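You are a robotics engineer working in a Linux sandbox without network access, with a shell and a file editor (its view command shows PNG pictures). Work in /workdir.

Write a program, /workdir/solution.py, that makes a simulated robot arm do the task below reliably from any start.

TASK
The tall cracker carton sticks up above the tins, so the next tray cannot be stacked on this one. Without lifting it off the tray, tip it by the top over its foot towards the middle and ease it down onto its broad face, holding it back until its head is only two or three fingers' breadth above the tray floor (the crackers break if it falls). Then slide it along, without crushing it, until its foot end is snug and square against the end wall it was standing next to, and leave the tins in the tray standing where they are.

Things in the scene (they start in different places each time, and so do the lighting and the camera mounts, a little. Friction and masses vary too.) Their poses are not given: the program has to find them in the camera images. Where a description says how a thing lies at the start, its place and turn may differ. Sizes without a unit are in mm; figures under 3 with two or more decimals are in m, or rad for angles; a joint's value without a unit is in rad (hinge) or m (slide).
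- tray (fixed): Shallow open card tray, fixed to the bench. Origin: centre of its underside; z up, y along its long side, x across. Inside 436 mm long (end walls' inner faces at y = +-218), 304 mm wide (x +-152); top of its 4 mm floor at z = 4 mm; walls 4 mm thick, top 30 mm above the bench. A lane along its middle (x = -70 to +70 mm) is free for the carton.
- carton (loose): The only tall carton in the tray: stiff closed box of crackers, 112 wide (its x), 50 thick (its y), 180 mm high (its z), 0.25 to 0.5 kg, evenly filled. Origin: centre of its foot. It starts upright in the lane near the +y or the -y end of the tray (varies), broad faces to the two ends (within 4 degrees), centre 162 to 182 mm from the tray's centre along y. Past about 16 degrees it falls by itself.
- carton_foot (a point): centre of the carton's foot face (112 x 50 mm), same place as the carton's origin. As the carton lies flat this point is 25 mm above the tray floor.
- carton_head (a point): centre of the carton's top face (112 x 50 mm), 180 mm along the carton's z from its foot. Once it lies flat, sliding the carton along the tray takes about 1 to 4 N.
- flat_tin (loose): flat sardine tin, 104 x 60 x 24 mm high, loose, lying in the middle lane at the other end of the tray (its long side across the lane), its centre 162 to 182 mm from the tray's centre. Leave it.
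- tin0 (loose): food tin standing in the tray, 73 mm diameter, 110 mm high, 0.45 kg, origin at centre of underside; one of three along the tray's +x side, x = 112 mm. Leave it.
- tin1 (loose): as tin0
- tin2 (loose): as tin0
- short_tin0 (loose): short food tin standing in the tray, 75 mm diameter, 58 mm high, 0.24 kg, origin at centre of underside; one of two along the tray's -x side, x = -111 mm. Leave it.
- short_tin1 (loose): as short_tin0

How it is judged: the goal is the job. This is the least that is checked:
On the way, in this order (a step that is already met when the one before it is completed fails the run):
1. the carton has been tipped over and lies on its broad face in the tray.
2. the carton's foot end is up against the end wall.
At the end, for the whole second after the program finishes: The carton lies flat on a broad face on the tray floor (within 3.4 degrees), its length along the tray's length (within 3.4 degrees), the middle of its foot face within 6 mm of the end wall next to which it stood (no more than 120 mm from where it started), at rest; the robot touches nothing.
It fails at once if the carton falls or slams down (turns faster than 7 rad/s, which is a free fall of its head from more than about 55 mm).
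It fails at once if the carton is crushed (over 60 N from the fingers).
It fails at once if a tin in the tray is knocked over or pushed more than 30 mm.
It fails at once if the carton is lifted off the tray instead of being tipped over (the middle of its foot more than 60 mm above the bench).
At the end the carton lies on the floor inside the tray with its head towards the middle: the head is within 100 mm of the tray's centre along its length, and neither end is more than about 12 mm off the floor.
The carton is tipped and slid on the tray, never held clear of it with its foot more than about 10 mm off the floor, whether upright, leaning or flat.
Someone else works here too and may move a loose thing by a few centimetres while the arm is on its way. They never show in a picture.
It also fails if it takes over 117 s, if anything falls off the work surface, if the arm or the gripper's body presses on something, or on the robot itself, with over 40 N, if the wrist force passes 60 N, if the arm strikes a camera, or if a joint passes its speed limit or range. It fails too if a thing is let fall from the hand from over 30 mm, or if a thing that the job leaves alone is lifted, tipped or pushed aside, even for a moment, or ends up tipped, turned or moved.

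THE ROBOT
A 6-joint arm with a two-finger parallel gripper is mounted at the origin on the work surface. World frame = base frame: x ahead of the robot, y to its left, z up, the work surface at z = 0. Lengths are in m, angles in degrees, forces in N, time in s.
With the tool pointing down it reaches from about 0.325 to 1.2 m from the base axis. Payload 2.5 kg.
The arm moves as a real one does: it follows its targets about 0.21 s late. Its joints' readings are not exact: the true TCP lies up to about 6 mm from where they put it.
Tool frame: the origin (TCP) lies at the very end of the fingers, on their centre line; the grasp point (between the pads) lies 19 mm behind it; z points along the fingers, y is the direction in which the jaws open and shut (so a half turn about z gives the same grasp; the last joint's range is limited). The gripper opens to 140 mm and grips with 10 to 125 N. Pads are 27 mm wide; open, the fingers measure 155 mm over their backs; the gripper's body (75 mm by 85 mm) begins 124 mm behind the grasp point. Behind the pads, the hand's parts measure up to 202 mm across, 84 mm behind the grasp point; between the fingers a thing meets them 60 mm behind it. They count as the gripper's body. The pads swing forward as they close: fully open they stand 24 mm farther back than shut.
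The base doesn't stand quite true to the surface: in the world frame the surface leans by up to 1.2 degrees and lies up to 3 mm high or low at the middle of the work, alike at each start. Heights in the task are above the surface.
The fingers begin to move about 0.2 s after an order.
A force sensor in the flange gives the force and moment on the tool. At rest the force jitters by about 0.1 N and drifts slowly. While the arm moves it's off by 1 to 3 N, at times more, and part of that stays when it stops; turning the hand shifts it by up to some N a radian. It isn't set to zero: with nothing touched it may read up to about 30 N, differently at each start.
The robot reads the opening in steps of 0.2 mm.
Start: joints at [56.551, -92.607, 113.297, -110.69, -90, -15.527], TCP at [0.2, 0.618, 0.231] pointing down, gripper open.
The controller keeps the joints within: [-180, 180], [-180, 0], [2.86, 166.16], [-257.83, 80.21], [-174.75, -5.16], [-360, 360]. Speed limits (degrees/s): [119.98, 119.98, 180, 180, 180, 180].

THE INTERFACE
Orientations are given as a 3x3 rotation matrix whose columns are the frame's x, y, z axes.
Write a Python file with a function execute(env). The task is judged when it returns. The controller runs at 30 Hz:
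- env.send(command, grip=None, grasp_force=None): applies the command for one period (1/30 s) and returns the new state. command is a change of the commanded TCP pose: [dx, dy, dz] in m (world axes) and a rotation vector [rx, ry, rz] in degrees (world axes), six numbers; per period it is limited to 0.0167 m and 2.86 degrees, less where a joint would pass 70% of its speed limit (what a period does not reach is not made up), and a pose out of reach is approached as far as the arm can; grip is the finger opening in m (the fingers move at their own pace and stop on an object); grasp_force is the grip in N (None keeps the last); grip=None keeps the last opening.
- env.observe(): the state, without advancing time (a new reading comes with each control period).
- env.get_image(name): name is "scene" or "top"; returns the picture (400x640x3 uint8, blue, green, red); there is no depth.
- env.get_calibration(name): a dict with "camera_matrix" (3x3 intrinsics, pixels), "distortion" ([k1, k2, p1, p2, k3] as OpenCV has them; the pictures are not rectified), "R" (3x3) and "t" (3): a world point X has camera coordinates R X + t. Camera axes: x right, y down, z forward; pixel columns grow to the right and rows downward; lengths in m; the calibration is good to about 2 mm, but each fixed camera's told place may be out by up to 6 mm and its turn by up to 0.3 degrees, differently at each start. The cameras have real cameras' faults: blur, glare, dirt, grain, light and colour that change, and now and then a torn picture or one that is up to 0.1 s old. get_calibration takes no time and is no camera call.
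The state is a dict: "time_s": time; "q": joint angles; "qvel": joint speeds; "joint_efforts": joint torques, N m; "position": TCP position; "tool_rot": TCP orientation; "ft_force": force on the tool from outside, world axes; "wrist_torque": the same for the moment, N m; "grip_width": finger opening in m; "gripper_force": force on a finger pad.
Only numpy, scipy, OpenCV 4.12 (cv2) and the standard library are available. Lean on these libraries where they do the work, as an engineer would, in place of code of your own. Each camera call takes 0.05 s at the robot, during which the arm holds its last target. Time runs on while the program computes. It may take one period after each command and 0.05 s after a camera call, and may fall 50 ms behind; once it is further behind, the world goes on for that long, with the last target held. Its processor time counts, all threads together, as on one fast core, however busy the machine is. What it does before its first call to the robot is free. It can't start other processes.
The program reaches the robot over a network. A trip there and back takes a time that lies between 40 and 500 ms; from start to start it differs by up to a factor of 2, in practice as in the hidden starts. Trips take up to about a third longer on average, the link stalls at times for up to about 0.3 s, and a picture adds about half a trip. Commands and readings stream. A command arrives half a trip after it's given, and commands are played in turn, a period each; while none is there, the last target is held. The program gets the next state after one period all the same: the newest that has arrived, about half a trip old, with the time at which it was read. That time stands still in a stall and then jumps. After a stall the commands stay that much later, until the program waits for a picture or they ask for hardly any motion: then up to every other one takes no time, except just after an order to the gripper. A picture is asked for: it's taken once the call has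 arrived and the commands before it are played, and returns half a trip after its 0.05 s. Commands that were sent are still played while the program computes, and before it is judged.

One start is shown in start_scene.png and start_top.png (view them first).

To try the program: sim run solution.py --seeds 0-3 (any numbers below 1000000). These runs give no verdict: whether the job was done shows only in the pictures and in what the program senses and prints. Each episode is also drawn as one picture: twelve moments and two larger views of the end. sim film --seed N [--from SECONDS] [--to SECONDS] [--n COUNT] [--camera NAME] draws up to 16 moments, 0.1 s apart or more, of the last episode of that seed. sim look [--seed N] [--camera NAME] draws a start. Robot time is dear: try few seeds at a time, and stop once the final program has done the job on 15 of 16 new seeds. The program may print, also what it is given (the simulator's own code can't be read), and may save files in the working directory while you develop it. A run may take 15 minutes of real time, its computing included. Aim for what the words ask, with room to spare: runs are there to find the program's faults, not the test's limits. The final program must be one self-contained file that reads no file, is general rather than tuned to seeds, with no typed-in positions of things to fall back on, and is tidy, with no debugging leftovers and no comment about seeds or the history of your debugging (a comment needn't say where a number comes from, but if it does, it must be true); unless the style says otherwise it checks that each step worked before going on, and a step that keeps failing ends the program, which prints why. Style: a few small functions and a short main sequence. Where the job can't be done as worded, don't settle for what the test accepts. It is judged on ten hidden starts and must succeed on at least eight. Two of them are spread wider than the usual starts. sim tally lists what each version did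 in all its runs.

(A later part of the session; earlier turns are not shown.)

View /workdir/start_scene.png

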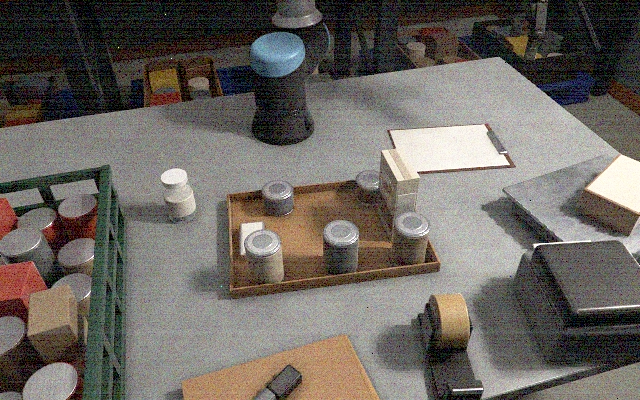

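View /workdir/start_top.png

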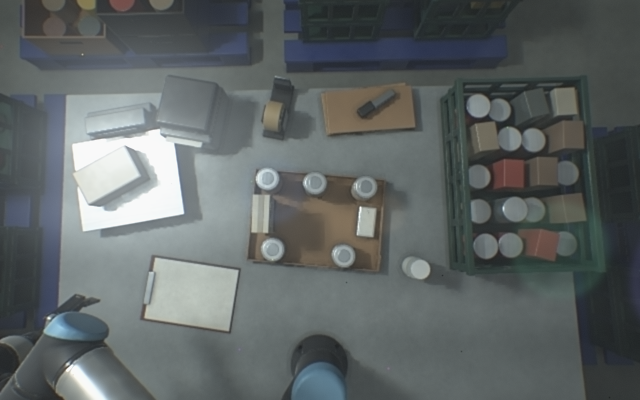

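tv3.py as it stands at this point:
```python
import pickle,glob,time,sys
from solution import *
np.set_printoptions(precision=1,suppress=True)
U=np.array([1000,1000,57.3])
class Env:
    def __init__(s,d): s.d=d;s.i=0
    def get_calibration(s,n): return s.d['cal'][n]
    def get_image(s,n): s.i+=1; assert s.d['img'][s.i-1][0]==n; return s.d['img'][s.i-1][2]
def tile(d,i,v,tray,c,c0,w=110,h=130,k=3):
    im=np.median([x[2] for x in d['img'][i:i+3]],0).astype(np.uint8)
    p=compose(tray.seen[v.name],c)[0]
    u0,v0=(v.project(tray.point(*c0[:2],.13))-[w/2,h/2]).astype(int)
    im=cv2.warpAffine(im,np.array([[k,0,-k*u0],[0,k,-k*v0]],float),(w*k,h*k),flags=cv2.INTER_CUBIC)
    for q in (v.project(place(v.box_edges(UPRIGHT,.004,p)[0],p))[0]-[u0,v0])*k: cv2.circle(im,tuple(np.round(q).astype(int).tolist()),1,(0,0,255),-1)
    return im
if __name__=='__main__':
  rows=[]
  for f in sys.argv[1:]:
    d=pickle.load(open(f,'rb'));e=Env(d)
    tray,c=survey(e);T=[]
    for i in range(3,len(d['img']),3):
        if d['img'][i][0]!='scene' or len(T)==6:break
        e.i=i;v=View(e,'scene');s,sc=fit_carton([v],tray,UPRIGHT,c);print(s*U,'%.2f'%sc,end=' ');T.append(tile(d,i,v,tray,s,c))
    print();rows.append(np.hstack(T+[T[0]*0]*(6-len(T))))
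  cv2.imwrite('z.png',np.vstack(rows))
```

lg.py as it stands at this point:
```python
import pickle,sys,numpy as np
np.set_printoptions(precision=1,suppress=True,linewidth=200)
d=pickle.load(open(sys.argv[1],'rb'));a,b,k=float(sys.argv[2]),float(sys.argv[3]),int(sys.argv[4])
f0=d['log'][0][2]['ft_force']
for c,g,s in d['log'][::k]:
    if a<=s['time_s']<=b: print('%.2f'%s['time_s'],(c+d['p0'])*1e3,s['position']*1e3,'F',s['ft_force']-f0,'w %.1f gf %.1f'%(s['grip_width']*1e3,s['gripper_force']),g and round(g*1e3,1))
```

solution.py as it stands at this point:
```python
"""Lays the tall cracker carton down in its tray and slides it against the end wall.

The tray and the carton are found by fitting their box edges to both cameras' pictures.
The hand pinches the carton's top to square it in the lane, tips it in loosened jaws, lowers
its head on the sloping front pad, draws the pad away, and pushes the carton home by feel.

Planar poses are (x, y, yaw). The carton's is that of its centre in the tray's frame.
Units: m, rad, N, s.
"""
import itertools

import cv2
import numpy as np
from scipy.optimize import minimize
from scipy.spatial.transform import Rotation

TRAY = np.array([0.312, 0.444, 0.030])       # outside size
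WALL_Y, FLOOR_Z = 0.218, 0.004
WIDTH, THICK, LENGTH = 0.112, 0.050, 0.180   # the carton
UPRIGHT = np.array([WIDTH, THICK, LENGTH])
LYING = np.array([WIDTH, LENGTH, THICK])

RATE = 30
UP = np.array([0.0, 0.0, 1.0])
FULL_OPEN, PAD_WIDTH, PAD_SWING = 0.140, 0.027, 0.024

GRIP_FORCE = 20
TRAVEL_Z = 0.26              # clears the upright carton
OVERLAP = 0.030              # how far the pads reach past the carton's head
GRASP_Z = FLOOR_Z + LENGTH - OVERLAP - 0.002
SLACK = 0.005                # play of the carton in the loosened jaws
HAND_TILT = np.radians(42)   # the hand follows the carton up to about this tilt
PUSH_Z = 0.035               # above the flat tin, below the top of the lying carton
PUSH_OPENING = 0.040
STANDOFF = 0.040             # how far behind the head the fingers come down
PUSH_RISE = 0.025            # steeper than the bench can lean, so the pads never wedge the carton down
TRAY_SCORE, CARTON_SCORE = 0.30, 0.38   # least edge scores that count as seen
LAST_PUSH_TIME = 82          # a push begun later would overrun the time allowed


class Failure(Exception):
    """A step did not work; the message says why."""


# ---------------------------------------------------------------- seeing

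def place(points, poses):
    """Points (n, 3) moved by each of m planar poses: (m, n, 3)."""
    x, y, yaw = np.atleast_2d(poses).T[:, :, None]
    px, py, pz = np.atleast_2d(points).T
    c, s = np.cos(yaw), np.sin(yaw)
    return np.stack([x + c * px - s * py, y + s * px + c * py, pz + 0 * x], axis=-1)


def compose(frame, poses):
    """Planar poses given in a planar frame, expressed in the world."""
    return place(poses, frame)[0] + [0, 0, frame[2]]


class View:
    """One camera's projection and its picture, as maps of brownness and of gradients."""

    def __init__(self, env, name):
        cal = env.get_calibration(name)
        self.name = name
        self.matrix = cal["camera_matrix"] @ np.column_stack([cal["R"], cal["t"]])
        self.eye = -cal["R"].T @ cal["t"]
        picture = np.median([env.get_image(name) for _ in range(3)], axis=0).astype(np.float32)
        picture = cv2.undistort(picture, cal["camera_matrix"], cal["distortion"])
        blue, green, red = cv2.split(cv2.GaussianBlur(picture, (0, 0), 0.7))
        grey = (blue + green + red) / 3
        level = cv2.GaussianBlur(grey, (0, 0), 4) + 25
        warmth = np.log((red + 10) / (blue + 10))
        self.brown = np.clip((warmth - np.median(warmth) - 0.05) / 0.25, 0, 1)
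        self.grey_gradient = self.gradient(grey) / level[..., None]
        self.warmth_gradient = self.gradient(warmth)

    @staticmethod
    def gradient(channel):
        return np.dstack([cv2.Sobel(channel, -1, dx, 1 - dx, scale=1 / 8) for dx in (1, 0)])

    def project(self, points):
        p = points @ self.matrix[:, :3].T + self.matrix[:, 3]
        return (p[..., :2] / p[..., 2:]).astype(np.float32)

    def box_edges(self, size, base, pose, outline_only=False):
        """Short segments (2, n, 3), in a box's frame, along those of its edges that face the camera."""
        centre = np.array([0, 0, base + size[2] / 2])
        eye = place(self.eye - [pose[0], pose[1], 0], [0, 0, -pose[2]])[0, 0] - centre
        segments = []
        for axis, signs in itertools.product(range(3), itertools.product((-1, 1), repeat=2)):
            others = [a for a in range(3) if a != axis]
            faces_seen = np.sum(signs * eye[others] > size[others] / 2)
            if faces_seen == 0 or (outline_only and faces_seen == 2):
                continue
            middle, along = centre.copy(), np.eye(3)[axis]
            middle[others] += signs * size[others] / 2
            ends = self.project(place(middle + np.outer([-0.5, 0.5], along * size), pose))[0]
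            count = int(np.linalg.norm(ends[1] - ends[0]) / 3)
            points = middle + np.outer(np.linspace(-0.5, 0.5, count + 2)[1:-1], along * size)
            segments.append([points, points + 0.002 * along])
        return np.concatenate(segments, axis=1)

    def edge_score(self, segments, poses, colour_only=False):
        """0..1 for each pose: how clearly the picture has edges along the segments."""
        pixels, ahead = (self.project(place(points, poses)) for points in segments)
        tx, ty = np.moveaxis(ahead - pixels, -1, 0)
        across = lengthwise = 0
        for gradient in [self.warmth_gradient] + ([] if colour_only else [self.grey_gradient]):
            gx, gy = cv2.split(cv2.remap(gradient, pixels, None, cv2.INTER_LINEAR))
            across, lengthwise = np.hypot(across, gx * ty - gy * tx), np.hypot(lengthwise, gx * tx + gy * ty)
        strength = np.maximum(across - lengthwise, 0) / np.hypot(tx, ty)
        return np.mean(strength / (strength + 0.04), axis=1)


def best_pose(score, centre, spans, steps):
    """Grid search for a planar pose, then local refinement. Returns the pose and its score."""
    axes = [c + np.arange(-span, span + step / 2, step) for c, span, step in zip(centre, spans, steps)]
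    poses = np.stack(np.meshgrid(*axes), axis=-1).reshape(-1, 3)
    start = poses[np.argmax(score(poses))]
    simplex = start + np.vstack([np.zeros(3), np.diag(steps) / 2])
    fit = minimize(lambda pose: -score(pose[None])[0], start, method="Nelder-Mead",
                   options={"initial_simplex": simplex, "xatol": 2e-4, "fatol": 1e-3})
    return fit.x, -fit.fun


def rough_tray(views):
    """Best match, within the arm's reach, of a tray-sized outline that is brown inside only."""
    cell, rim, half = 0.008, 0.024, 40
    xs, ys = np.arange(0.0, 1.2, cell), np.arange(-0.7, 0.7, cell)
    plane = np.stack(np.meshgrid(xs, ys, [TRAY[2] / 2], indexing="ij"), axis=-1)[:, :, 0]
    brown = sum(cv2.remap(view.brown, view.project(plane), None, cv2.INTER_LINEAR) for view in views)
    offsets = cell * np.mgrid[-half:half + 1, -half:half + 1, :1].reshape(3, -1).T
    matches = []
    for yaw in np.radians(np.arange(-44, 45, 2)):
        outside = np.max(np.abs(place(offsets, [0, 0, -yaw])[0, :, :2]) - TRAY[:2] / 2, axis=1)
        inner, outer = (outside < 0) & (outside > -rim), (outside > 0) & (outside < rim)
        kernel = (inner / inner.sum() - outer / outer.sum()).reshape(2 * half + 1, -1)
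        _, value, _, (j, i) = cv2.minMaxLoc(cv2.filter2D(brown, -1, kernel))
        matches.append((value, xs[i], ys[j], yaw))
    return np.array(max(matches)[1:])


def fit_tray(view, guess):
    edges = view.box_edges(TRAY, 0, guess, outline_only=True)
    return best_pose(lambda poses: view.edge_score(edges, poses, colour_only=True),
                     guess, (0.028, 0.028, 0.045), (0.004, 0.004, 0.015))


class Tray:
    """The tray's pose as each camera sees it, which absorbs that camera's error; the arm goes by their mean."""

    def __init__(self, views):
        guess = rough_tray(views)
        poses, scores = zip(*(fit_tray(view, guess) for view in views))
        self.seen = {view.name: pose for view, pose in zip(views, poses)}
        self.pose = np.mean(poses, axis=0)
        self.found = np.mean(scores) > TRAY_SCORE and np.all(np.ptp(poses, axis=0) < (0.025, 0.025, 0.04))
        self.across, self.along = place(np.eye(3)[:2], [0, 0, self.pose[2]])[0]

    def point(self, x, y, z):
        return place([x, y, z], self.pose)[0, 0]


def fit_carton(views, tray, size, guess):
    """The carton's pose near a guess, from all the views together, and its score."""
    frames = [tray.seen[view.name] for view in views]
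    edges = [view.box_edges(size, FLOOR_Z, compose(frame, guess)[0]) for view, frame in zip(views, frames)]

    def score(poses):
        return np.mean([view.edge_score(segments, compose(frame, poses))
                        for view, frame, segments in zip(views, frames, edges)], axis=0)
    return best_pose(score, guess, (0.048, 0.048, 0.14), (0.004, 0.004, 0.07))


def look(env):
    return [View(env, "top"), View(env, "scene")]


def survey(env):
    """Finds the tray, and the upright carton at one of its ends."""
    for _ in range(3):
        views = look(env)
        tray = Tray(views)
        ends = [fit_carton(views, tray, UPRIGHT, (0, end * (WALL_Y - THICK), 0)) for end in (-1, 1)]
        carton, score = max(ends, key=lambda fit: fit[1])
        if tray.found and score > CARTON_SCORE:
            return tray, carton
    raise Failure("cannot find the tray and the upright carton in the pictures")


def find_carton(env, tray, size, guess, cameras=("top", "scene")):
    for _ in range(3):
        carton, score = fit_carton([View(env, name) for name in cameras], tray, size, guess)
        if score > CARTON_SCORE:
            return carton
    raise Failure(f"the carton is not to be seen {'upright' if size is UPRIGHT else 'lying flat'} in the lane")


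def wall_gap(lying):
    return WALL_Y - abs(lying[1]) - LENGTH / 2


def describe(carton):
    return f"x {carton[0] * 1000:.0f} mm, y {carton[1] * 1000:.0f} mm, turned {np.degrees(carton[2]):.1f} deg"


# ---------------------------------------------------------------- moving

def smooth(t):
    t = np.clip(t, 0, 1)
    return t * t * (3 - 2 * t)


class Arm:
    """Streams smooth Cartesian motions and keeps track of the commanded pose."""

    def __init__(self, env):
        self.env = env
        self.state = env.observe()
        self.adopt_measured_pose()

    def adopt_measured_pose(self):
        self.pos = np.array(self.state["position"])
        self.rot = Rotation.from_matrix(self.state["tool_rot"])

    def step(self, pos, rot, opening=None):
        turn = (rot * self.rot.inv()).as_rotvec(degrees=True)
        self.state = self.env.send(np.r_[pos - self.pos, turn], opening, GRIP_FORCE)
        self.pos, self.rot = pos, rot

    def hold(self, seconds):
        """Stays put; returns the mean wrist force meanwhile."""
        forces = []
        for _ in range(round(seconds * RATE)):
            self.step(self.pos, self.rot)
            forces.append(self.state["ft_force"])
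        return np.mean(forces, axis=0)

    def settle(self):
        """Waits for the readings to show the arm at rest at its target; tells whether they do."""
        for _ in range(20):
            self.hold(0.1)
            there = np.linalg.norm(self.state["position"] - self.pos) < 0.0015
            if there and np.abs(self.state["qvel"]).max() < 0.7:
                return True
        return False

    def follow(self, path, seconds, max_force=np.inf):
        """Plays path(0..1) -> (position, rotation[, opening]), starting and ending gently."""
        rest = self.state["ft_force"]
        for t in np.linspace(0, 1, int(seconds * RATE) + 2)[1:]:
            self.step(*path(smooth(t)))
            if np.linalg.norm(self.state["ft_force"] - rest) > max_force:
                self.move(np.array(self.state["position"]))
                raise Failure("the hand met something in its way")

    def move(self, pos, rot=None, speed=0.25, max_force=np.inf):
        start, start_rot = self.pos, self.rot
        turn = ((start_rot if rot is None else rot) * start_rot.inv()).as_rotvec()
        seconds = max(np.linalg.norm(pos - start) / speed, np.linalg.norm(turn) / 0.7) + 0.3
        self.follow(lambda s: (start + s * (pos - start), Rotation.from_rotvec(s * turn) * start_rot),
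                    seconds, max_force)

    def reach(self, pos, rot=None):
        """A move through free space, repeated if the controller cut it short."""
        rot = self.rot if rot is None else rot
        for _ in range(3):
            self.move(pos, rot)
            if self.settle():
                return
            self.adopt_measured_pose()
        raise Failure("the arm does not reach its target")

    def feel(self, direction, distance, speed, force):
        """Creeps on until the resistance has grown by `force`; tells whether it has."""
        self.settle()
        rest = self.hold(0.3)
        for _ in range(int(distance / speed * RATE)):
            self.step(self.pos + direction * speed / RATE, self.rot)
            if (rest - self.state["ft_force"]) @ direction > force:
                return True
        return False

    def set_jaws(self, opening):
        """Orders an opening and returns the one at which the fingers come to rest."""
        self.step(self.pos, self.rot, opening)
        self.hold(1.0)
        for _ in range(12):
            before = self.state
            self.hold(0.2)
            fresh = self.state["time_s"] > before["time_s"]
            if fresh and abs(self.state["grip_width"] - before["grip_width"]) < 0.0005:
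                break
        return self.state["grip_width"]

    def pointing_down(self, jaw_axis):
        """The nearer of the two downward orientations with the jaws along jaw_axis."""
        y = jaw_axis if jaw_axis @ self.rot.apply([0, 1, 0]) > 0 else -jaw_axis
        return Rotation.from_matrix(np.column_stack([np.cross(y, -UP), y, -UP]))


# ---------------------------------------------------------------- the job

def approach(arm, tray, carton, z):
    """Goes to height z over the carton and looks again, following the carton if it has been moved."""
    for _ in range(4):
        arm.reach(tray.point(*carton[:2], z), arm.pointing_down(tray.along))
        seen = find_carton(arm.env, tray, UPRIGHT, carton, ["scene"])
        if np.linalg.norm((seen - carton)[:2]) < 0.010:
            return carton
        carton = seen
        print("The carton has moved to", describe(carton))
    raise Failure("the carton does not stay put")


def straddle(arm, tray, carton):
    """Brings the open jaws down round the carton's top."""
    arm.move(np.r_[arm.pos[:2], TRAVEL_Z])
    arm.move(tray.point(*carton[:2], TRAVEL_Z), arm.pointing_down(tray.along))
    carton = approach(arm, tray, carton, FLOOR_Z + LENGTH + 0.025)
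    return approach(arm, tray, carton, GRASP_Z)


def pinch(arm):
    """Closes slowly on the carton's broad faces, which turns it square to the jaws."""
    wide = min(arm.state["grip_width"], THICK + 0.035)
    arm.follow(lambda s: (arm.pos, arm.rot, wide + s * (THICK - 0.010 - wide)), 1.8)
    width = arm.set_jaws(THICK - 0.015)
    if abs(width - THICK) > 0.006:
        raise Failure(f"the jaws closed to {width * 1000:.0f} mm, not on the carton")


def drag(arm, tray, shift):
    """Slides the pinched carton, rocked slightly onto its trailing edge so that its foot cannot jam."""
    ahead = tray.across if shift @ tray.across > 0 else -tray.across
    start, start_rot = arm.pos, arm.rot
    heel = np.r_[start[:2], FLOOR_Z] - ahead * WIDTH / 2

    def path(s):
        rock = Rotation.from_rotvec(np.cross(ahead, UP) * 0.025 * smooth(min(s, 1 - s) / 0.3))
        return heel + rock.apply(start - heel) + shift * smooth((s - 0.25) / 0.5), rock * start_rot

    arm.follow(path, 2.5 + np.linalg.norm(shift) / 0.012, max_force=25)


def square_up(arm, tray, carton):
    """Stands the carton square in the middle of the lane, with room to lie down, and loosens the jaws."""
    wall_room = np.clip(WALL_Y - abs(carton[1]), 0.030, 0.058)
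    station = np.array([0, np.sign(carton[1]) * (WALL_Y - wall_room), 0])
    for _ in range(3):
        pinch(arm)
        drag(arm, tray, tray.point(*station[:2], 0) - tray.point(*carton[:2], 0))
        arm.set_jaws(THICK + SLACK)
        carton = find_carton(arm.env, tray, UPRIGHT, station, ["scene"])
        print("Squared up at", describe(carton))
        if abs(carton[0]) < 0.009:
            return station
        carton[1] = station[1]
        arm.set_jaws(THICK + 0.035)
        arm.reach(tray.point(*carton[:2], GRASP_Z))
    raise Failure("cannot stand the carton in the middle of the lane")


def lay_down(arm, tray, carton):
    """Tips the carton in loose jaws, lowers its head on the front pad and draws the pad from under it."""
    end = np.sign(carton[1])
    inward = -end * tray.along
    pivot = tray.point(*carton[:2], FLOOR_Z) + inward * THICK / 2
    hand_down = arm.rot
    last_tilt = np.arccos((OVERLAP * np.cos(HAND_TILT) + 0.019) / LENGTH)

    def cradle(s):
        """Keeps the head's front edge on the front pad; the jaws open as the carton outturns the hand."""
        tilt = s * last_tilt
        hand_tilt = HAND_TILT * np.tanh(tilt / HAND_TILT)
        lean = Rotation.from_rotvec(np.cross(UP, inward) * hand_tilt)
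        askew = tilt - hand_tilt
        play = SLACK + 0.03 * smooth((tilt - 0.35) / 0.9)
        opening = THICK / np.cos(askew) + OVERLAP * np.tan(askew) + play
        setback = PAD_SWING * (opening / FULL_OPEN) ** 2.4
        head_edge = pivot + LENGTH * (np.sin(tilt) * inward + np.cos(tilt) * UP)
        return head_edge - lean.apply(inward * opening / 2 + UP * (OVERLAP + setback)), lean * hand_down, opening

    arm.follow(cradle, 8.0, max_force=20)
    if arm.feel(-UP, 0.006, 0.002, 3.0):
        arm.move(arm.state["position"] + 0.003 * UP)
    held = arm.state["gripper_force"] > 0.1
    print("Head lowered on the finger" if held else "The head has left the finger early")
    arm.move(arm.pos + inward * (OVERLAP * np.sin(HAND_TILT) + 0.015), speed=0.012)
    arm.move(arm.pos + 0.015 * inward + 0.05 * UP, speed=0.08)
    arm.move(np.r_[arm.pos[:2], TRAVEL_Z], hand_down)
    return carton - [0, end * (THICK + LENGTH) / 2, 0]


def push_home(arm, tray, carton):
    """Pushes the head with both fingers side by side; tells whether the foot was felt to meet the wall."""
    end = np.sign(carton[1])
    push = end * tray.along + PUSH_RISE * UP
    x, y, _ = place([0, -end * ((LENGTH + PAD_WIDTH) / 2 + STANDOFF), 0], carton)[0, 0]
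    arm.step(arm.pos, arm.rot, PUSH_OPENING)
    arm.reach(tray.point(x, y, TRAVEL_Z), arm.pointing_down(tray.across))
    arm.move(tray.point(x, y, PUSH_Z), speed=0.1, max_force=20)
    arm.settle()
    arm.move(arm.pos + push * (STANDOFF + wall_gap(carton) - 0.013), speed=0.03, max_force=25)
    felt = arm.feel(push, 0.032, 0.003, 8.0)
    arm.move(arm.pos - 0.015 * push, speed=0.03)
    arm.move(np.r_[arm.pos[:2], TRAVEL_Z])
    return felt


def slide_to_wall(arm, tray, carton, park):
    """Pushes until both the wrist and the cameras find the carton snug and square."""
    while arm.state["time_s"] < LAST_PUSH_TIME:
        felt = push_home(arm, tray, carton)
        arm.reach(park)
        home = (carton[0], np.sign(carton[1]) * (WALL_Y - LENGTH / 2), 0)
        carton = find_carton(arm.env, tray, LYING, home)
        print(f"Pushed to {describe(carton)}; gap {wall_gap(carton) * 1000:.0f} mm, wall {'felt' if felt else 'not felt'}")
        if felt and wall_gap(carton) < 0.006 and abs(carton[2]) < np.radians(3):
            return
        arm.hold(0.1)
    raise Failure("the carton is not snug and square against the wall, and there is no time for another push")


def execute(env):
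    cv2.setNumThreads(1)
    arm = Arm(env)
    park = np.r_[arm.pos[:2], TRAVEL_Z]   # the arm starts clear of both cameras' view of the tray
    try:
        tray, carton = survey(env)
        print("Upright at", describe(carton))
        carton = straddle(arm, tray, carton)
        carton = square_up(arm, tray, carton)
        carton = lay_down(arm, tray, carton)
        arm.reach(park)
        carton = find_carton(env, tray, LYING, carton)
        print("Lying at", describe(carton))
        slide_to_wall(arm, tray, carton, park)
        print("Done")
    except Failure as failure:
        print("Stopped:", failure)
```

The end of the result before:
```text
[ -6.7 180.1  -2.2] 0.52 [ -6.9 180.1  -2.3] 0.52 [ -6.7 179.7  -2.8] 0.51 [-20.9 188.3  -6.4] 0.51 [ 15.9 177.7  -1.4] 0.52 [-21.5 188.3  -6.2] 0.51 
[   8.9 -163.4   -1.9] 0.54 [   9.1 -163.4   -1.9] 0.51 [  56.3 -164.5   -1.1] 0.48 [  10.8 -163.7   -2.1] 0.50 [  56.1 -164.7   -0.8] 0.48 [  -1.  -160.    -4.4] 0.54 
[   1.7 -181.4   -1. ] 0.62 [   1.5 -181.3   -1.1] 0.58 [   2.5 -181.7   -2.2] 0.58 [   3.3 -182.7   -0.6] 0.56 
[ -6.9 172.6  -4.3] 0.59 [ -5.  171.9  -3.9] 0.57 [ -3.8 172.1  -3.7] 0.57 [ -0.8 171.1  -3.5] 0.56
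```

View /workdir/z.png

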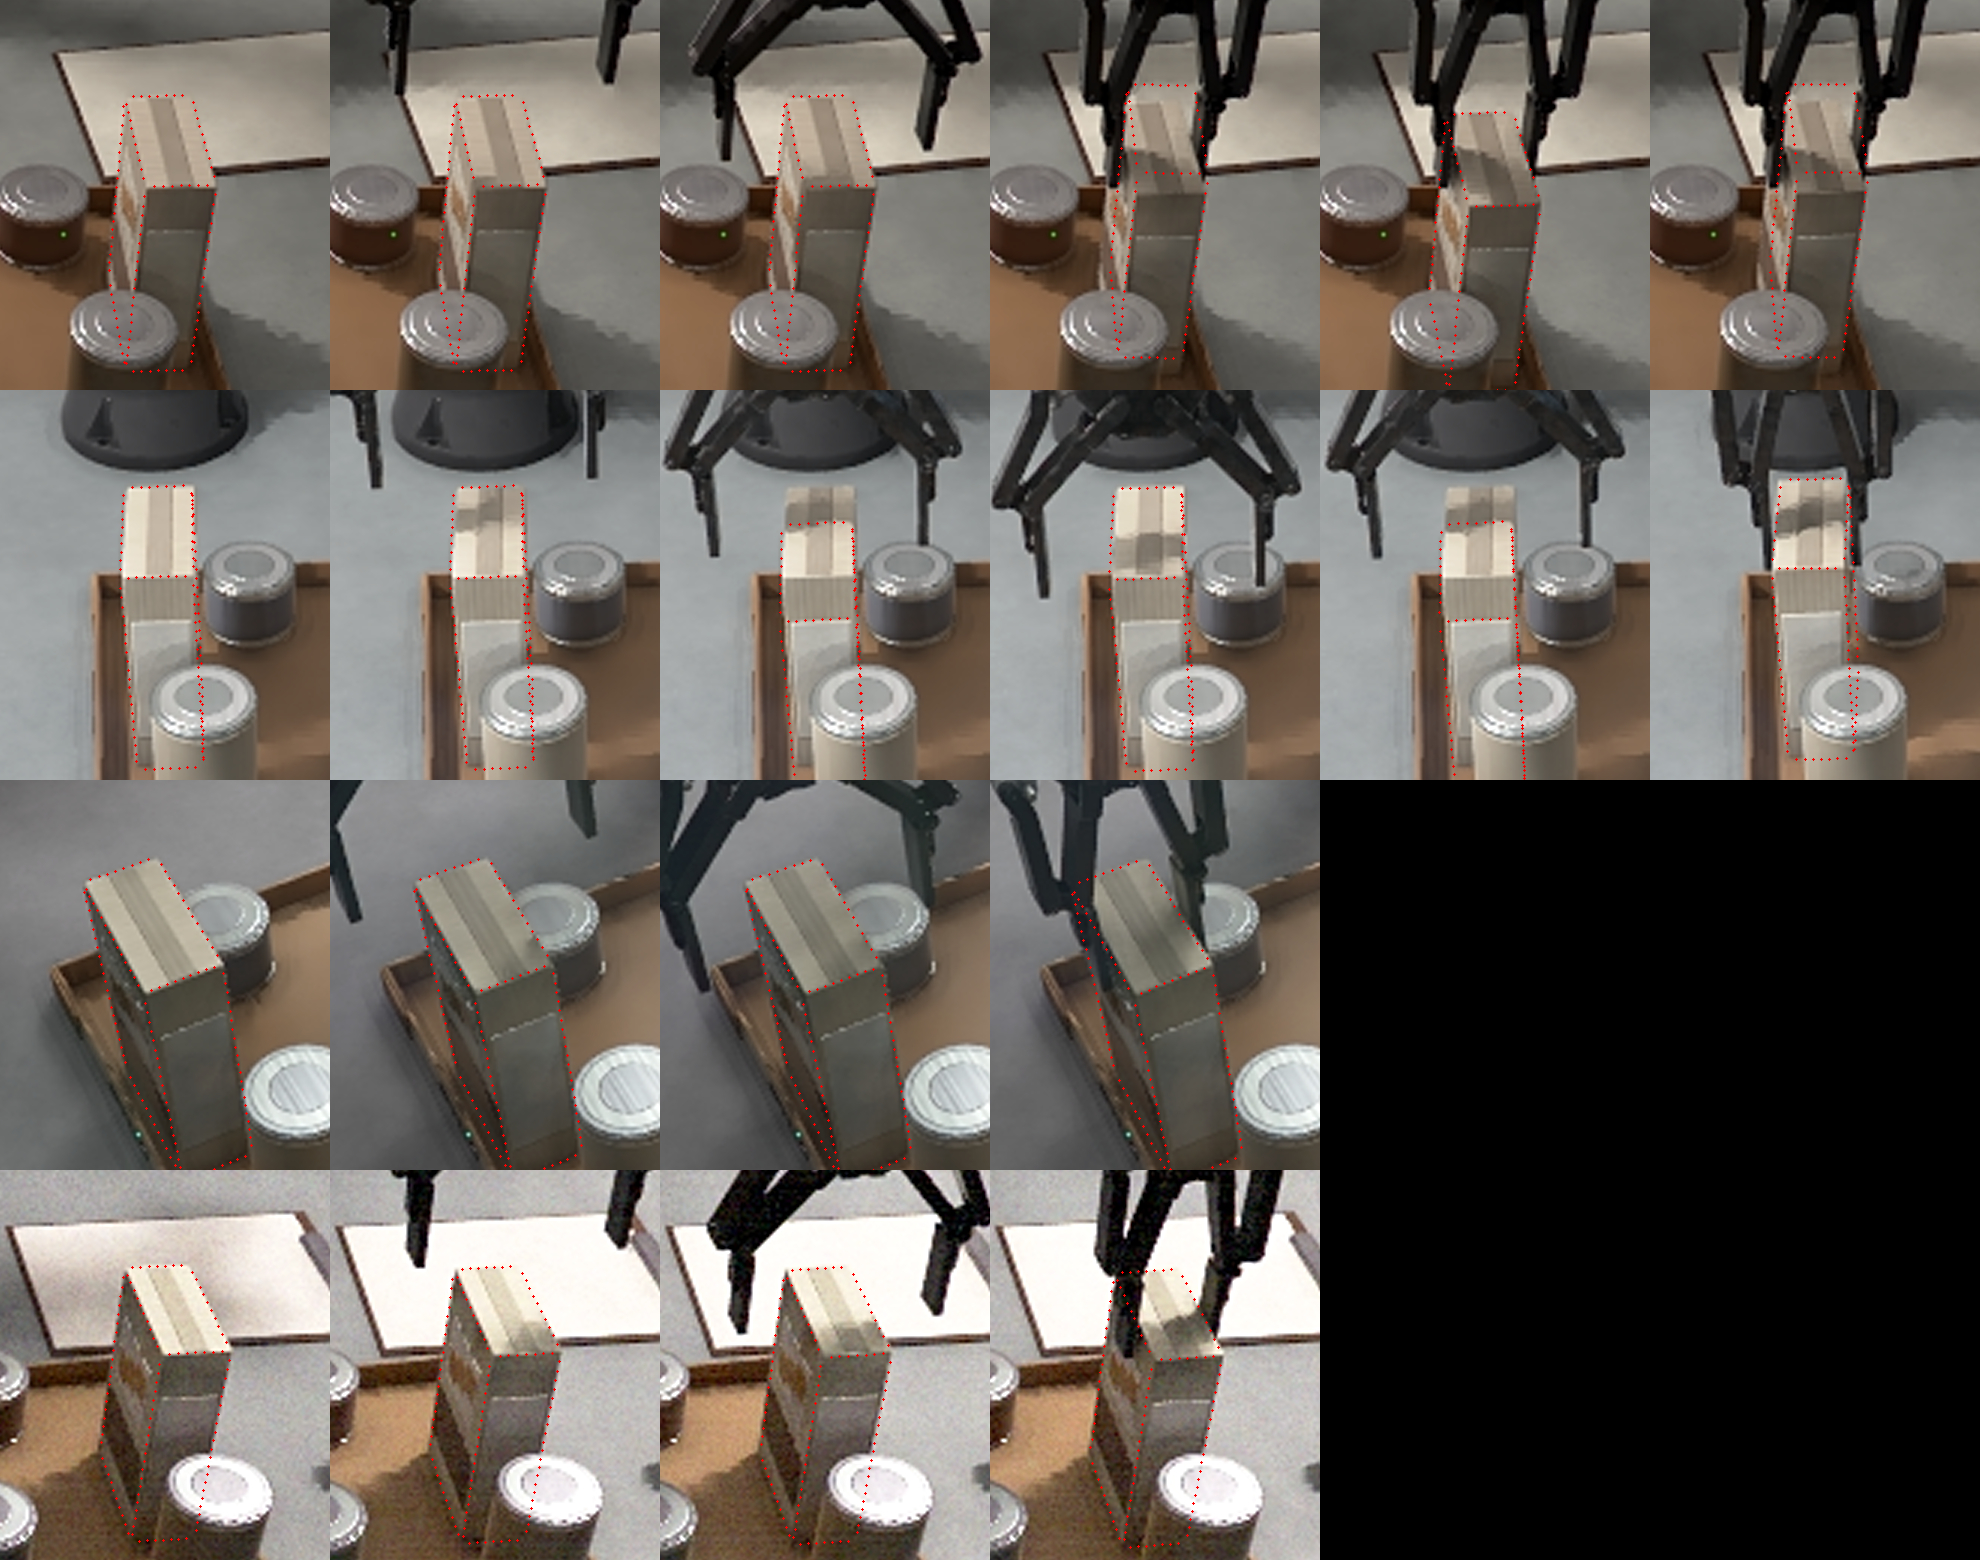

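```bash
cd /workdir; python3 - <<'E'
s=open('solution.py').read()
def rep(a,b):
    global s
    assert a in s,a
    s=s.replace(a,b)
rep('''def look(env):''','''class Tracker:
    """Finds the upright carton again from the side, by the look its upper part had before the hand came near."""

    def __init__(self, view, tray, carton):
        self.frame = tray.seen[view.name]
        x, y, z = np.mgrid[-0.5:0.5:39j, -0.5:0.5:21j, 0.6:1:29j].reshape(3, -1)
        eye = view.eye_from(compose(self.frame, carton)[0])
        facing = (z == 1) | (x == np.sign(eye[0]) / 2) | ((y == np.sign(eye[1]) / 2) & (abs(eye[1]) > 0.2))
        points = np.column_stack([x, y, z])[facing] * UPRIGHT + FLOOR_Z * UP
        features = self.features(view, points, carton)[0]
        clearest = np.argsort(np.linalg.norm(features, axis=1))[-700:]
        self.points, self.reference = points[clearest], features[clearest]

    def features(self, view, points, poses):
        pixels = view.project(place(points, compose(self.frame, poses)))
        gradient = cv2.remap(view.grey_gradient, pixels, None, cv2.INTER_LINEAR)
        return gradient / (np.hypot(*cv2.split(gradient))[..., None] + 0.02)

    def fit(self, view, guess):
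        def likeness(poses):
            return np.tensordot(self.features(view, self.points, poses), self.reference) / np.sum(self.reference ** 2)
        return best_pose(likeness, guess, (0.048, 0.048, 0.14), (0.003, 0.003, 0.07))


def look(env):''')
rep('''    def box_edges(''','''    def eye_from(self, pose):
        """The camera's position in the frame of a planar pose."""
        return place(self.eye - [pose[0], pose[1], 0], [0, 0, -pose[2]])[0, 0]

    def box_edges(''')
rep("eye = place(self.eye - [pose[0], pose[1], 0], [0, 0, -pose[2]])[0, 0] - centre","eye = self.eye_from(pose) - centre")
open('solution.py','w').write(s)
E
cat > tv4.py <<'E'
from tv3 import *
for f in sys.argv[1:]:
    d=pickle.load(open(f,'rb'));e=Env(d)
    tray,c=survey(e)[:2];e.i=3;tr=Tracker(View(e,'scene'),tray,c);print(f[-10:],c*U,end=' | ')
    for i in range(6,len(d['img']),3):
        e.i=i
        if d['img'][i][0]!='scene':
            e.i=i+3;print('absent %.2f'%tr.fit(View(e,'scene'),c)[1],end='');break
        v=View(e,'scene');t=time.process_time();s,sc=tr.fit(v,c+[.011,.013,.03]);print(s*U,'%.2f'%sc,end=' ')
    print(' t%.2f'%(time.process_time()-t))
E
OMP_NUM_THREADS=1 python3 tv4.py data/r_*.pkl
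cat > df.py <<'E'
import pickle,sys,cv2,numpy as np
T=[]
for f in sys.argv[1:]:
    d=pickle.load(open(f,'rb'));t=[x[2] for x in d['img'] if x[0]=='top']
    a,b=[cv2.cvtColor(np.median(x,0).astype(np.uint8),cv2.COLOR_BGR2GRAY) for x in(t[:3],t[-3:])]
    b=np.clip(b*(a.mean()/b.mean()),0,255).astype(np.uint8)
    T.append(cv2.resize(np.dstack([a,a,b])[120:310,200:450],None,fx=1.8,fy=1.8))
while len(T)%4:T.append(T[0]*0)
cv2.imwrite('z.png',np.vstack([np.hstack(T[i:i+4]) for i in range(0,len(T),4)]))
E
python3 df.py $(ls data/r_*.pkl | grep -v 21018463)
```

View /workdir/z.png

```text
405101.pkl [  7.5 170.7  -1.1] | [  7.9 170.6  -0.9] 0.93 [  8.  170.9  -1.5] 0.70 [  0.7 170.4  -0.1] 0.71 absent 0.26 t2.06
546602.pkl [ -1.9 170.5   2.4] | [ -2.  170.7   2.4] 1.00 [ -2.  170.7   2.4] 0.99 [ -1.  170.4   1.8] 0.80 absent 0.20 t1.96
547928.pkl [   0.7 -180.9   -1.1] | [   0.8 -181.    -1.2] 0.91 [   0.8 -181.1   -1.2] 0.89 [   0.9 -180.9   -1.3] 0.87 absent 0.34 t0.86
548685.pkl [   8.5 -175.7   -2.9] | [   8.5 -175.4   -3.3] 0.88 [   9.1 -175.8   -2.9] 0.78 [   7.6 -178.    -2.1] 0.84 absent 0.25 t1.56
551540.pkl [  -1.  -165.4   -3.9] | [  -1.6 -165.5   -3.8] 0.94 [  -1.4 -165.5   -3.8] 0.94 [  -1.5 -166.7   -2.8] 0.89 absent 0.21 t1.92
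651441.pkl [  5.7 178.6  -1.3] | [  5.6 178.7  -0.9] 0.98 [  5.7 178.7  -0.9] 0.98 [  6.1 179.4  -0.2] 0.77 absent 0.49 t0.84
655572.pkl [ -6.9 173.1  -4.3] | [ -6.5 173.3  -4.3] 0.91 [ -6.1 173.3  -4.5] 0.87 [ -4.6 171.3  -2.5] 0.63 absent 0.26 t0.89
942056.pkl [   8.5 -175.7   -2.9] | [   8.5 -175.4   -3.3] 0.88 [   8.9 -175.7   -3. ] 0.78 [   1.6 -178.1   -2.8] 0.79 absent 0.27 t0.85
946031.pkl [  7.6 180.    3.6] | [  7.5 180.    3.6] 0.96 [  7.5 180.    3.4] 0.95 [  2.3 179.2   4.6] 0.74 absent 0.23 t0.94
947531.pkl [   0.6 -181.    -1.1] | [   0.6 -181.2   -1.3] 0.91 [   0.7 -181.2   -1.2] 0.89 [   0.7 -181.    -1.4] 0.86 absent 0.34 t1.89
949431.pkl [ -6.6 172.9  -4. ] | [ -6.2 173.1  -4.2] 0.91 [ -5.8 173.   -4.3] 0.86 [  1.7 174.4  -8.7] 0.67 absent 0.28 t0.91
018463.pkl [ -8.3 179.6  -2.2] | [ -8.5 179.9  -2.3] 0.95 [ -8.6 179.8  -2.7] 0.88 [ -1.8 177.7  -1.9] 0.82 [ 11.9 177.   -0.9] 0.77 [ -3.1 177.8  -1.5] 0.84  t0.41
049253.pkl [   9.  -165.4   -1.5] | [   8.8 -165.4   -1.6] 0.84 [   8.7 -165.6   -1.4] 0.79 [  10.  -165.8   -1.8] 0.85 [   8.7 -165.5   -1.4] 0.81 [  -0.5 -165.6   -0.6] 0.91 absent 0.40 t1.74
```

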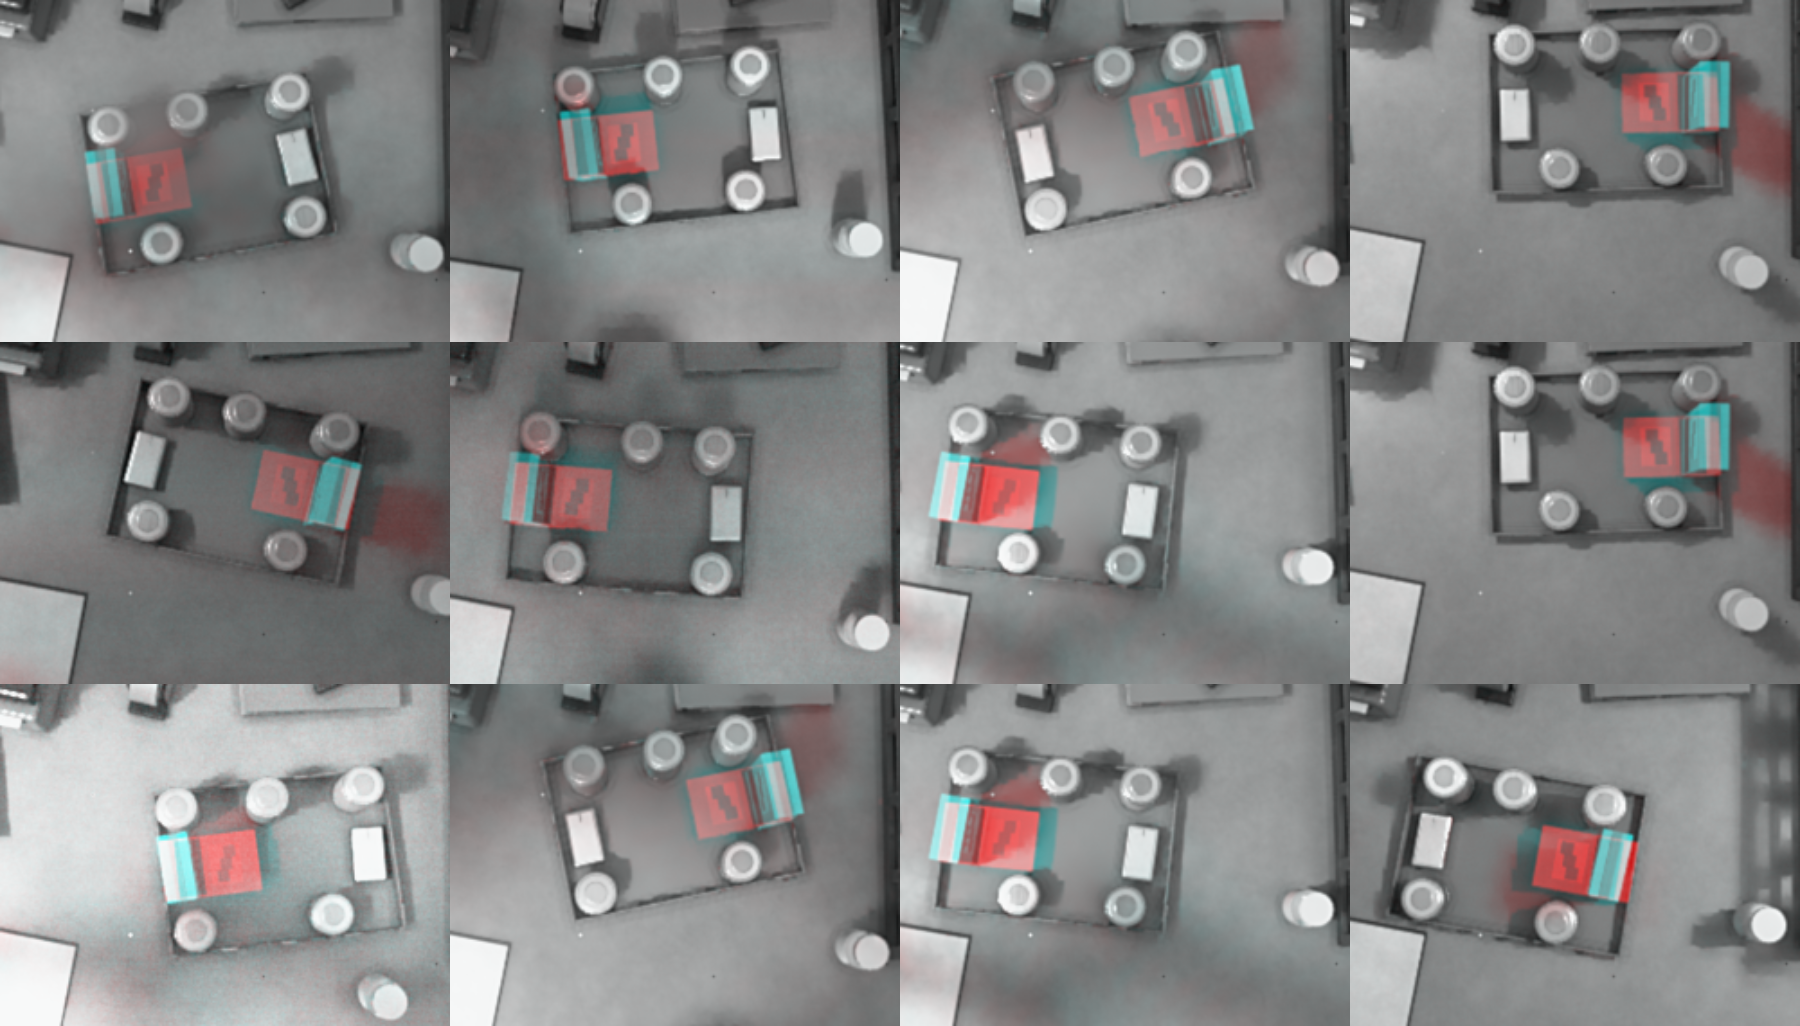

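```bash
cd /workdir; cat > lg2.py <<'E'
import pickle,sys,numpy as np
np.set_printoptions(precision=2,suppress=True,linewidth=200)
d=pickle.load(open(sys.argv[1],'rb'));a,b,k=float(sys.argv[2]),float(sys.argv[3]),int(sys.argv[4])
L=[s for c,g,s in d['log'] if a<=s['time_s']<=b];f0=L[0]['ft_force'];t0=L[0]['wrist_torque']
for s in L[::k]: print('%.2f'%s['time_s'],s['position']*1e3,'F',s['ft_force']-f0,'T',s['wrist_torque']-t0,'w %.1f gf %.1f'%(s['grip_width']*1e3,s['gripper_force']))
E
python3 lg2.py data/r_20942056.pkl 15 29 10; echo; python3 lg2.py data/r_20946031.pkl 15 29 10; echo;  python3 lg2.py data/r_20949431.pkl 15 25 10; python3 lg.py data/r_20942056.pkl 60 66 15
```

```text
15.17 [ 594.03 -264.63  151.99] F [0. 0. 0.] T [0. 0. 0.] w 140.1 gf 0.0
15.51 [ 594.03 -264.62  151.99] F [ 0.11 -0.25 -0.05] T [0.01 0.01 0.  ] w 140.1 gf 0.0
15.84 [ 594.03 -264.63  152.  ] F [ 0.35 -0.37 -0.31] T [-0.   -0.01 -0.01] w 103.2 gf 0.0
16.18 [ 594.03 -264.62  152.  ] F [ 0.57 -0.46  0.04] T [ 0.01  0.01 -0.01] w 77.1 gf 0.0
16.48 [ 594.04 -264.62  151.99] F [ 0.49 -0.29  0.3 ] T [-0.01 -0.01 -0.  ] w 67.0 gf 0.0
16.81 [ 594.04 -264.58  152.01] F [ 0.16 -0.46  0.36] T [ 0.08 -0.04 -0.02] w 55.1 gf 0.2
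17.18 [ 594.13 -264.49  152.17] F [-0.99  2.86  4.43] T [ 1.22  0.43 -0.1 ] w 50.1 gf 19.2
17.50 [ 594.13 -264.5   152.17] F [-1.07  2.65  4.55] T [ 1.23  0.41 -0.09] w 50.1 gf 19.2
17.83 [ 594.12 -264.5   152.16] F [-1.06  2.52  4.7 ] T [ 1.23  0.42 -0.11] w 50.1 gf 19.2
18.18 [ 594.13 -264.5   152.17] F [-0.84  2.96  4.57] T [ 1.23  0.42 -0.11] w 50.1 gf 19.2
18.49 [ 594.12 -264.49  152.16] F [-0.79  2.31  4.69] T [ 1.23  0.42 -0.12] w 50.1 gf 19.2
18.84 [ 594.14 -264.49  152.17] F [-0.99  2.8   4.73] T [ 1.23  0.41 -0.11] w 50.1 gf 19.2
19.17 [ 594.32 -264.46  152.2 ] F [-1.55  1.98  3.81] T [ 1.1   0.68 -0.04] w 50.1 gf 19.2
19.49 [ 595.42 -264.41  152.52] F [-2.1   0.75  2.23] T [0.77 0.71 0.01] w 50.1 gf 19.3
19.81 [ 597.08 -264.35  153.06] F [-1.04  0.94  0.77] T [0.6  0.47 0.02] w 49.8 gf 19.4
20.17 [ 595.67 -264.42  153.08] F [ 0.51 -0.5  -2.91] T [-0.08 -0.33  0.  ] w 49.8 gf 19.8
20.50 [ 592.1  -264.53  153.06] F [ 0.58 -0.18 -3.93] T [-0.01 -0.32  0.01] w 49.8 gf 19.8
20.80 [ 589.66 -264.6   153.05] F [ 0.45 -0.37 -3.27] T [ 0.01 -0.32  0.01] w 49.8 gf 19.8
21.15 [ 587.68 -264.7   152.55] F [ 0.54 -0.64 -2.86] T [-0.04 -0.31  0.02] w 49.8 gf 19.8
21.51 [ 586.35 -264.87  152.4 ] F [2.82 1.39 3.4 ] T [ 0.88 -0.73 -0.04] w 49.8 gf 20.9
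21.82 [ 586.07 -264.92  152.44] F [3.2  1.93 5.52] T [ 1.21 -0.83 -0.08] w 49.8 gf 21.3
22.17 [ 585.55 -264.88  151.97] F [0.61 0.06 0.3 ] T [ 0.23 -0.01 -0.01] w 55.1 gf 0.3
22.50 [ 585.56 -264.9   151.99] F [0.86 0.23 0.36] T [ 0.23 -0.01 -0.01] w 55.1 gf 0.3
24.57 [ 585.55 -264.89  151.98] F [0.4  0.46 0.44] T [ 0.24  0.02 -0.01] w 55.1 gf 0.3
24.91 [ 585.63 -265.92  151.81] F [0.3  0.64 1.17] T [ 0.33  0.04 -0.01] w 55.1 gf 0.4
25.24 [ 585.67 -266.55  151.64] F [0.46 1.41 0.62] T [ 0.3  -0.01 -0.01] w 55.1 gf 0.4
25.53 [ 585.51 -264.45  151.89] F [ 0.23 -0.21 -0.84] T [ 0.19 -0.01 -0.01] w 55.1 gf 0.2
25.91 [ 585.37 -259.82  152.65] F [ 0.3  -1.7   0.32] T [-0.07 -0.   -0.01] w 55.1 gf 0.3
26.24 [ 585.17 -253.94  153.3 ] F [-0.55 -0.8  -0.04] T [ 0.09 -0.08  0.01] w 55.1 gf 0.2
26.58 [ 584.91 -246.41  153.78] F [ 0.2  -1.01  0.8 ] T [ 0.21 -0.13  0.04] w 55.1 gf 0.2
26.91 [ 584.6  -238.    153.79] F [ 0.91 -1.14  0.95] T [ 0.34 -0.08  0.02] w 55.1 gf 0.1
27.24 [ 584.2  -228.29  153.09] F [-0.03 -0.15  0.36] T [ 0.52 -0.01  0.03] w 55.3 gf 0.1
27.58 [ 583.77 -217.53  151.44] F [ 0.84 -1.13 -0.75] T [0.72 0.05 0.02] w 55.6 gf 0.0
27.90 [ 583.39 -207.37  148.97] F [0.48 0.27 0.3 ] T [0.96 0.   0.04] w 56.5 gf 0.2
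28.25 [ 582.99 -196.24  145.05] F [ 0.93 -1.31 -0.31] T [ 1.03 -0.02  0.04] w 58.8 gf 0.1
28.57 [ 582.62 -186.71  140.41] F [1.15 0.31 0.02] T [ 1.32 -0.05  0.08] w 62.2 gf 0.4
28.91 [ 582.25 -177.27  134.29] F [ 0.84  0.06 -0.21] T [ 1.44 -0.06  0.07] w 67.0 gf 0.4

15.02 [469.05  65.13 152.01] F [0. 0. 0.] T [0. 0. 0.] w 140.1 gf 0.0
15.32 [469.05  65.13 152.  ] F [-0.   -0.28 -0.42] T [ 0.01 -0.02 -0.  ] w 86.3 gf 0.0
15.63 [469.05  65.13 152.01] F [ 0.16 -0.3  -0.34] T [-0.  0.  0.] w 76.4 gf 0.0
15.99 [469.05  65.13 152.  ] F [ 0.26 -0.31 -0.15] T [-0.   -0.01 -0.01] w 64.5 gf 0.0
16.33 [469.08  65.09 152.04] F [ 0.23 -3.08  1.2 ] T [-0.8  -0.04  0.02] w 52.1 gf 0.7
16.67 [469.22  65.01 152.23] F [-1.1  -1.16  3.09] T [-0.35  0.35  0.06] w 50.1 gf 19.2
17.00 [469.23  65.01 152.25] F [-1.07 -1.32  3.04] T [-0.35  0.34  0.05] w 50.1 gf 19.2
17.34 [469.22  65.01 152.23] F [-1.08 -1.25  2.98] T [-0.35  0.34  0.05] w 50.1 gf 19.2
17.66 [469.22  65.02 152.23] F [-1.15 -1.16  3.41] T [-0.34  0.34  0.05] w 50.1 gf 19.2
18.01 [469.22  65.01 152.23] F [-1.23 -1.31  3.09] T [-0.34  0.34  0.05] w 50.1 gf 19.2
18.34 [469.23  65.04 152.23] F [-1.13 -1.21  3.05] T [-0.32  0.35  0.05] w 50.1 gf 19.2
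18.65 [469.57  65.13 152.32] F [-1.42 -0.27  1.6 ] T [-0.17  0.43  0.01] w 50.1 gf 19.2
19.01 [471.31  65.4  152.89] F [-1.69 -0.2   0.62] T [-0.13  0.32  0.01] w 50.1 gf 19.3
19.32 [472.26  65.59 153.26] F [-0.   -0.15 -1.51] T [ 0.02  0.04 -0.  ] w 50.1 gf 19.5
19.68 [469.88  65.33 153.17] F [ 0.51  0.79 -3.3 ] T [ 0.05 -0.37 -0.02] w 50.1 gf 19.7
20.01 [466.66  64.87 153.17] F [ 0.31  0.33 -3.99] T [ 0.04 -0.4  -0.01] w 50.1 gf 19.7
20.34 [464.74  64.58 153.  ] F [ 0.73  0.6  -3.96] T [ 0.1  -0.39 -0.03] w 50.1 gf 19.7
20.68 [462.84  64.3  152.41] F [ 2.    0.91 -1.35] T [ 0.16 -0.54 -0.02] w 50.1 gf 19.8
20.98 [462.25  64.03 152.47] F [3.2  0.21 2.07] T [ 0.15 -0.97 -0.05] w 50.1 gf 20.0
21.34 [462.13  63.98 152.5 ] F [2.99 0.26 2.61] T [ 0.15 -1.04 -0.04] w 50.1 gf 20.0
21.68 [461.56  64.06 152.  ] F [ 0.11  0.63 -0.71] T [-0.02 -0.04 -0.02] w 55.1 gf 0.0
24.17 [461.56  64.05 152.  ] F [ 0.13  0.58 -0.71] T [-0.02 -0.03 -0.01] w 55.1 gf 0.0
24.46 [461.57  64.06 152.01] F [ 0.2   0.56 -0.81] T [-0.01 -0.03 -0.01] w 55.1 gf 0.0
24.82 [461.39  65.79 151.68] F [ 0.18 -0.2   0.29] T [-0.31 -0.05  0.  ] w 55.1 gf 0.4
25.17 [461.51  64.6  151.82] F [ 0.2   0.52 -0.89] T [-0.14 -0.13 -0.01] w 55.1 gf 0.2
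25.50 [461.95  61.21 152.32] F [ 0.17  0.63 -0.71] T [ 0.06 -0.08 -0.02] w 55.1 gf 0.2
25.82 [462.7   56.41 152.99] F [-0.56  0.71 -0.83] T [ 0.04 -0.2  -0.02] w 55.1 gf 0.2
26.15 [463.62  49.86 153.56] F [ 0.17  0.44 -0.92] T [-0.1  -0.17 -0.04] w 55.1 gf 0.2
26.49 [464.77  41.74 153.82] F [-0.01  1.26 -1.16] T [-0.25 -0.19 -0.05] w 55.1 gf 0.2
26.81 [466.    33.12 153.54] F [-0.08 -0.59 -1.52] T [-0.45 -0.18 -0.04] w 55.3 gf 0.1
27.14 [467.36  23.61 152.57] F [ 0.02  0.45 -1.73] T [-0.6  -0.16 -0.03] w 55.6 gf 0.0
27.49 [468.98  12.42 150.46] F [ 0.47  0.91 -1.16] T [-0.77 -0.21 -0.06] w 55.8 gf 0.0
27.82 [470.51   1.97 147.43] F [-0.22  0.45 -2.26] T [-0.94 -0.34 -0.07] w 57.3 gf 0.2
28.12 [471.9   -7.56 143.55] F [ 0.82 -0.33 -2.58] T [-1.14 -0.44 -0.1 ] w 60.0 gf 0.3
28.47 [473.31 -17.23 138.27] F [ 0.59 -0.4  -1.99] T [-1.24 -0.46 -0.1 ] w 64.0 gf 0.4
28.83 [474.68 -26.83 131.19] F [ 0.18 -0.23 -2.68] T [-1.42 -0.46 -0.12] w 69.7 gf 0.5

15.02 [516.67 259.44 152.  ] F [0. 0. 0.] T [0. 0. 0.] w 140.1 gf 0.0
15.26 [516.66 259.45 151.98] F [-0.06 -0.11 -0.31] T [-0.    0.01 -0.01] w 140.1 gf 0.0
15.68 [516.67 259.45 152.  ] F [ 0.17 -0.04 -0.67] T [ 0.    0.   -0.03] w 100.9 gf 0.0
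16.02 [516.68 259.45 152.  ] F [ 0.45 -0.12 -0.4 ] T [-0.01  0.01  0.  ] w 78.9 gf 0.0
16.31 [516.68 259.45 152.  ] F [ 0.31 -0.09 -0.43] T [-0.    0.01 -0.01] w 69.7 gf 0.0
16.66 [516.68 259.44 152.  ] F [ 0.06 -0.08 -0.29] T [-0.   -0.   -0.01] w 57.0 gf 0.0
17.01 [516.83 259.53 152.22] F [-0.93  0.75  3.45] T [ 0.18  0.33 -0.06] w 50.1 gf 19.2
17.34 [516.83 259.53 152.22] F [-0.84  0.77  3.23] T [ 0.18  0.33 -0.07] w 50.1 gf 19.2
17.68 [516.82 259.53 152.22] F [-0.86  0.52  3.18] T [ 0.2   0.33 -0.06] w 50.1 gf 19.2
18.02 [516.82 259.53 152.22] F [-0.74  0.51  3.19] T [ 0.18  0.33 -0.07] w 50.1 gf 19.2
18.30 [516.82 259.53 152.21] F [-0.94  0.45  3.04] T [ 0.18  0.34 -0.06] w 50.1 gf 19.2
18.67 [516.82 259.54 152.21] F [-1.02  0.55  2.94] T [ 0.19  0.32 -0.05] w 50.1 gf 19.2
19.02 [516.44 259.56 152.29] F [1.19 0.96 0.39] T [ 0.27 -0.26 -0.03] w 50.1 gf 19.4
19.33 [514.97 259.71 152.77] F [ 1.63  0.77 -0.58] T [ 0.29 -0.33 -0.06] w 50.1 gf 19.4
19.68 [513.49 259.88 153.31] F [ 2.17  0.91 -0.64] T [ 0.34 -0.2  -0.12] w 50.1 gf 19.5
20.02 [515.01 259.59 153.06] F [ 0.7  -0.54 -3.42] T [ 0.06  0.27 -0.06] w 50.1 gf 19.7
20.34 [517.71 259.25 153.02] F [-0.26  0.06 -3.61] T [-0.01  0.34 -0.02] w 50.1 gf 19.7
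20.69 [519.61 259.04 152.82] F [-0.03 -0.67 -3.94] T [-0.02  0.29 -0.04] w 50.1 gf 19.7
21.01 [521.58 258.84 152.2 ] F [-1.02  0.07 -0.49] T [ 0.08  0.58 -0.05] w 50.1 gf 19.9
21.34 [523.19 258.87 152.45] F [-2.32  0.92  7.95] T [ 0.19  1.32 -0.07] w 50.1 gf 20.5
21.68 [523.38 258.83 152.4 ] F [ 1.14  0.23 -0.22] T [ 0.01 -0.07 -0.04] w 53.6 gf 0.0
22.02 [523.18 258.71 151.99] F [ 1.17  0.63 -0.74] T [ 0.02 -0.06 -0.04] w 55.1 gf 0.0
24.51 [523.18 258.71 152.  ] F [ 0.79  0.46 -0.8 ] T [ 0.01 -0.06 -0.04] w 55.1 gf 0.0
24.84 [523.18 258.72 152.  ] F [ 0.77  0.26 -0.74] T [ 0.   -0.04 -0.03] w 55.1 gf 0.0
60.22 [ 588.5 -100.7   37.3] [588.1 -94.6  36.9] F [-1.5 -0.4 -2.5] w 39.9 gf 0.8 None
60.72 [ 588.5 -100.7   37.3] [ 588.3 -100.2   37.1] F [-1.4 -0.5 -2.2] w 39.9 gf 0.8 None
61.23 [ 588.6 -101.7   37.3] [ 588.3 -100.4   37.1] F [-1.3 -0.4 -1.6] w 39.9 gf 0.8 None
61.73 [ 588.6 -103.2   37.3] [ 588.4 -101.3   37.1] F [-1.1 -0.6 -1.6] w 39.9 gf 0.8 None
62.23 [ 588.7 -104.7   37.4] [ 588.4 -102.8   37.1] F [-1.4 -0.7 -2.1] w 39.9 gf 0.8 None
62.73 [ 588.7 -106.2   37.4] [ 588.5 -104.2   37.2] F [-1.9 -0.3 -1.7] w 39.9 gf 0.8 None
63.23 [ 588.8 -107.7   37.4] [ 588.5 -105.8   37.2] F [-2.1 -0.4 -1.5] w 39.9 gf 0.8 None
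63.72 [ 588.8 -109.2   37.5] [ 588.2 -106.5   36.9] F [-3.5  8.4 -0.8] w 39.9 gf 5.1 None
64.21 [588.5 -99.4  37.2] [ 588.1 -106.8   36.6] F [-4.  19.9  2.4] w 39.9 gf 11.0 None
64.74 [588.3 -94.2  48.8] [ 588.5 -100.7   37.3] F [-1.3 -2.5 -0.5] w 39.9 gf 0.0 None
65.24 [588.3 -94.2 167. ] [588.1 -94.2  46.2] F [-1.8 -2.7 -2.4] w 39.9 gf 0.0 None
65.73 [588.3 -94.2 259.5] [588.9 -94.5 142.3] F [-1.3 -2.1 -0.8] w 39.9 gf 0.0 None
```

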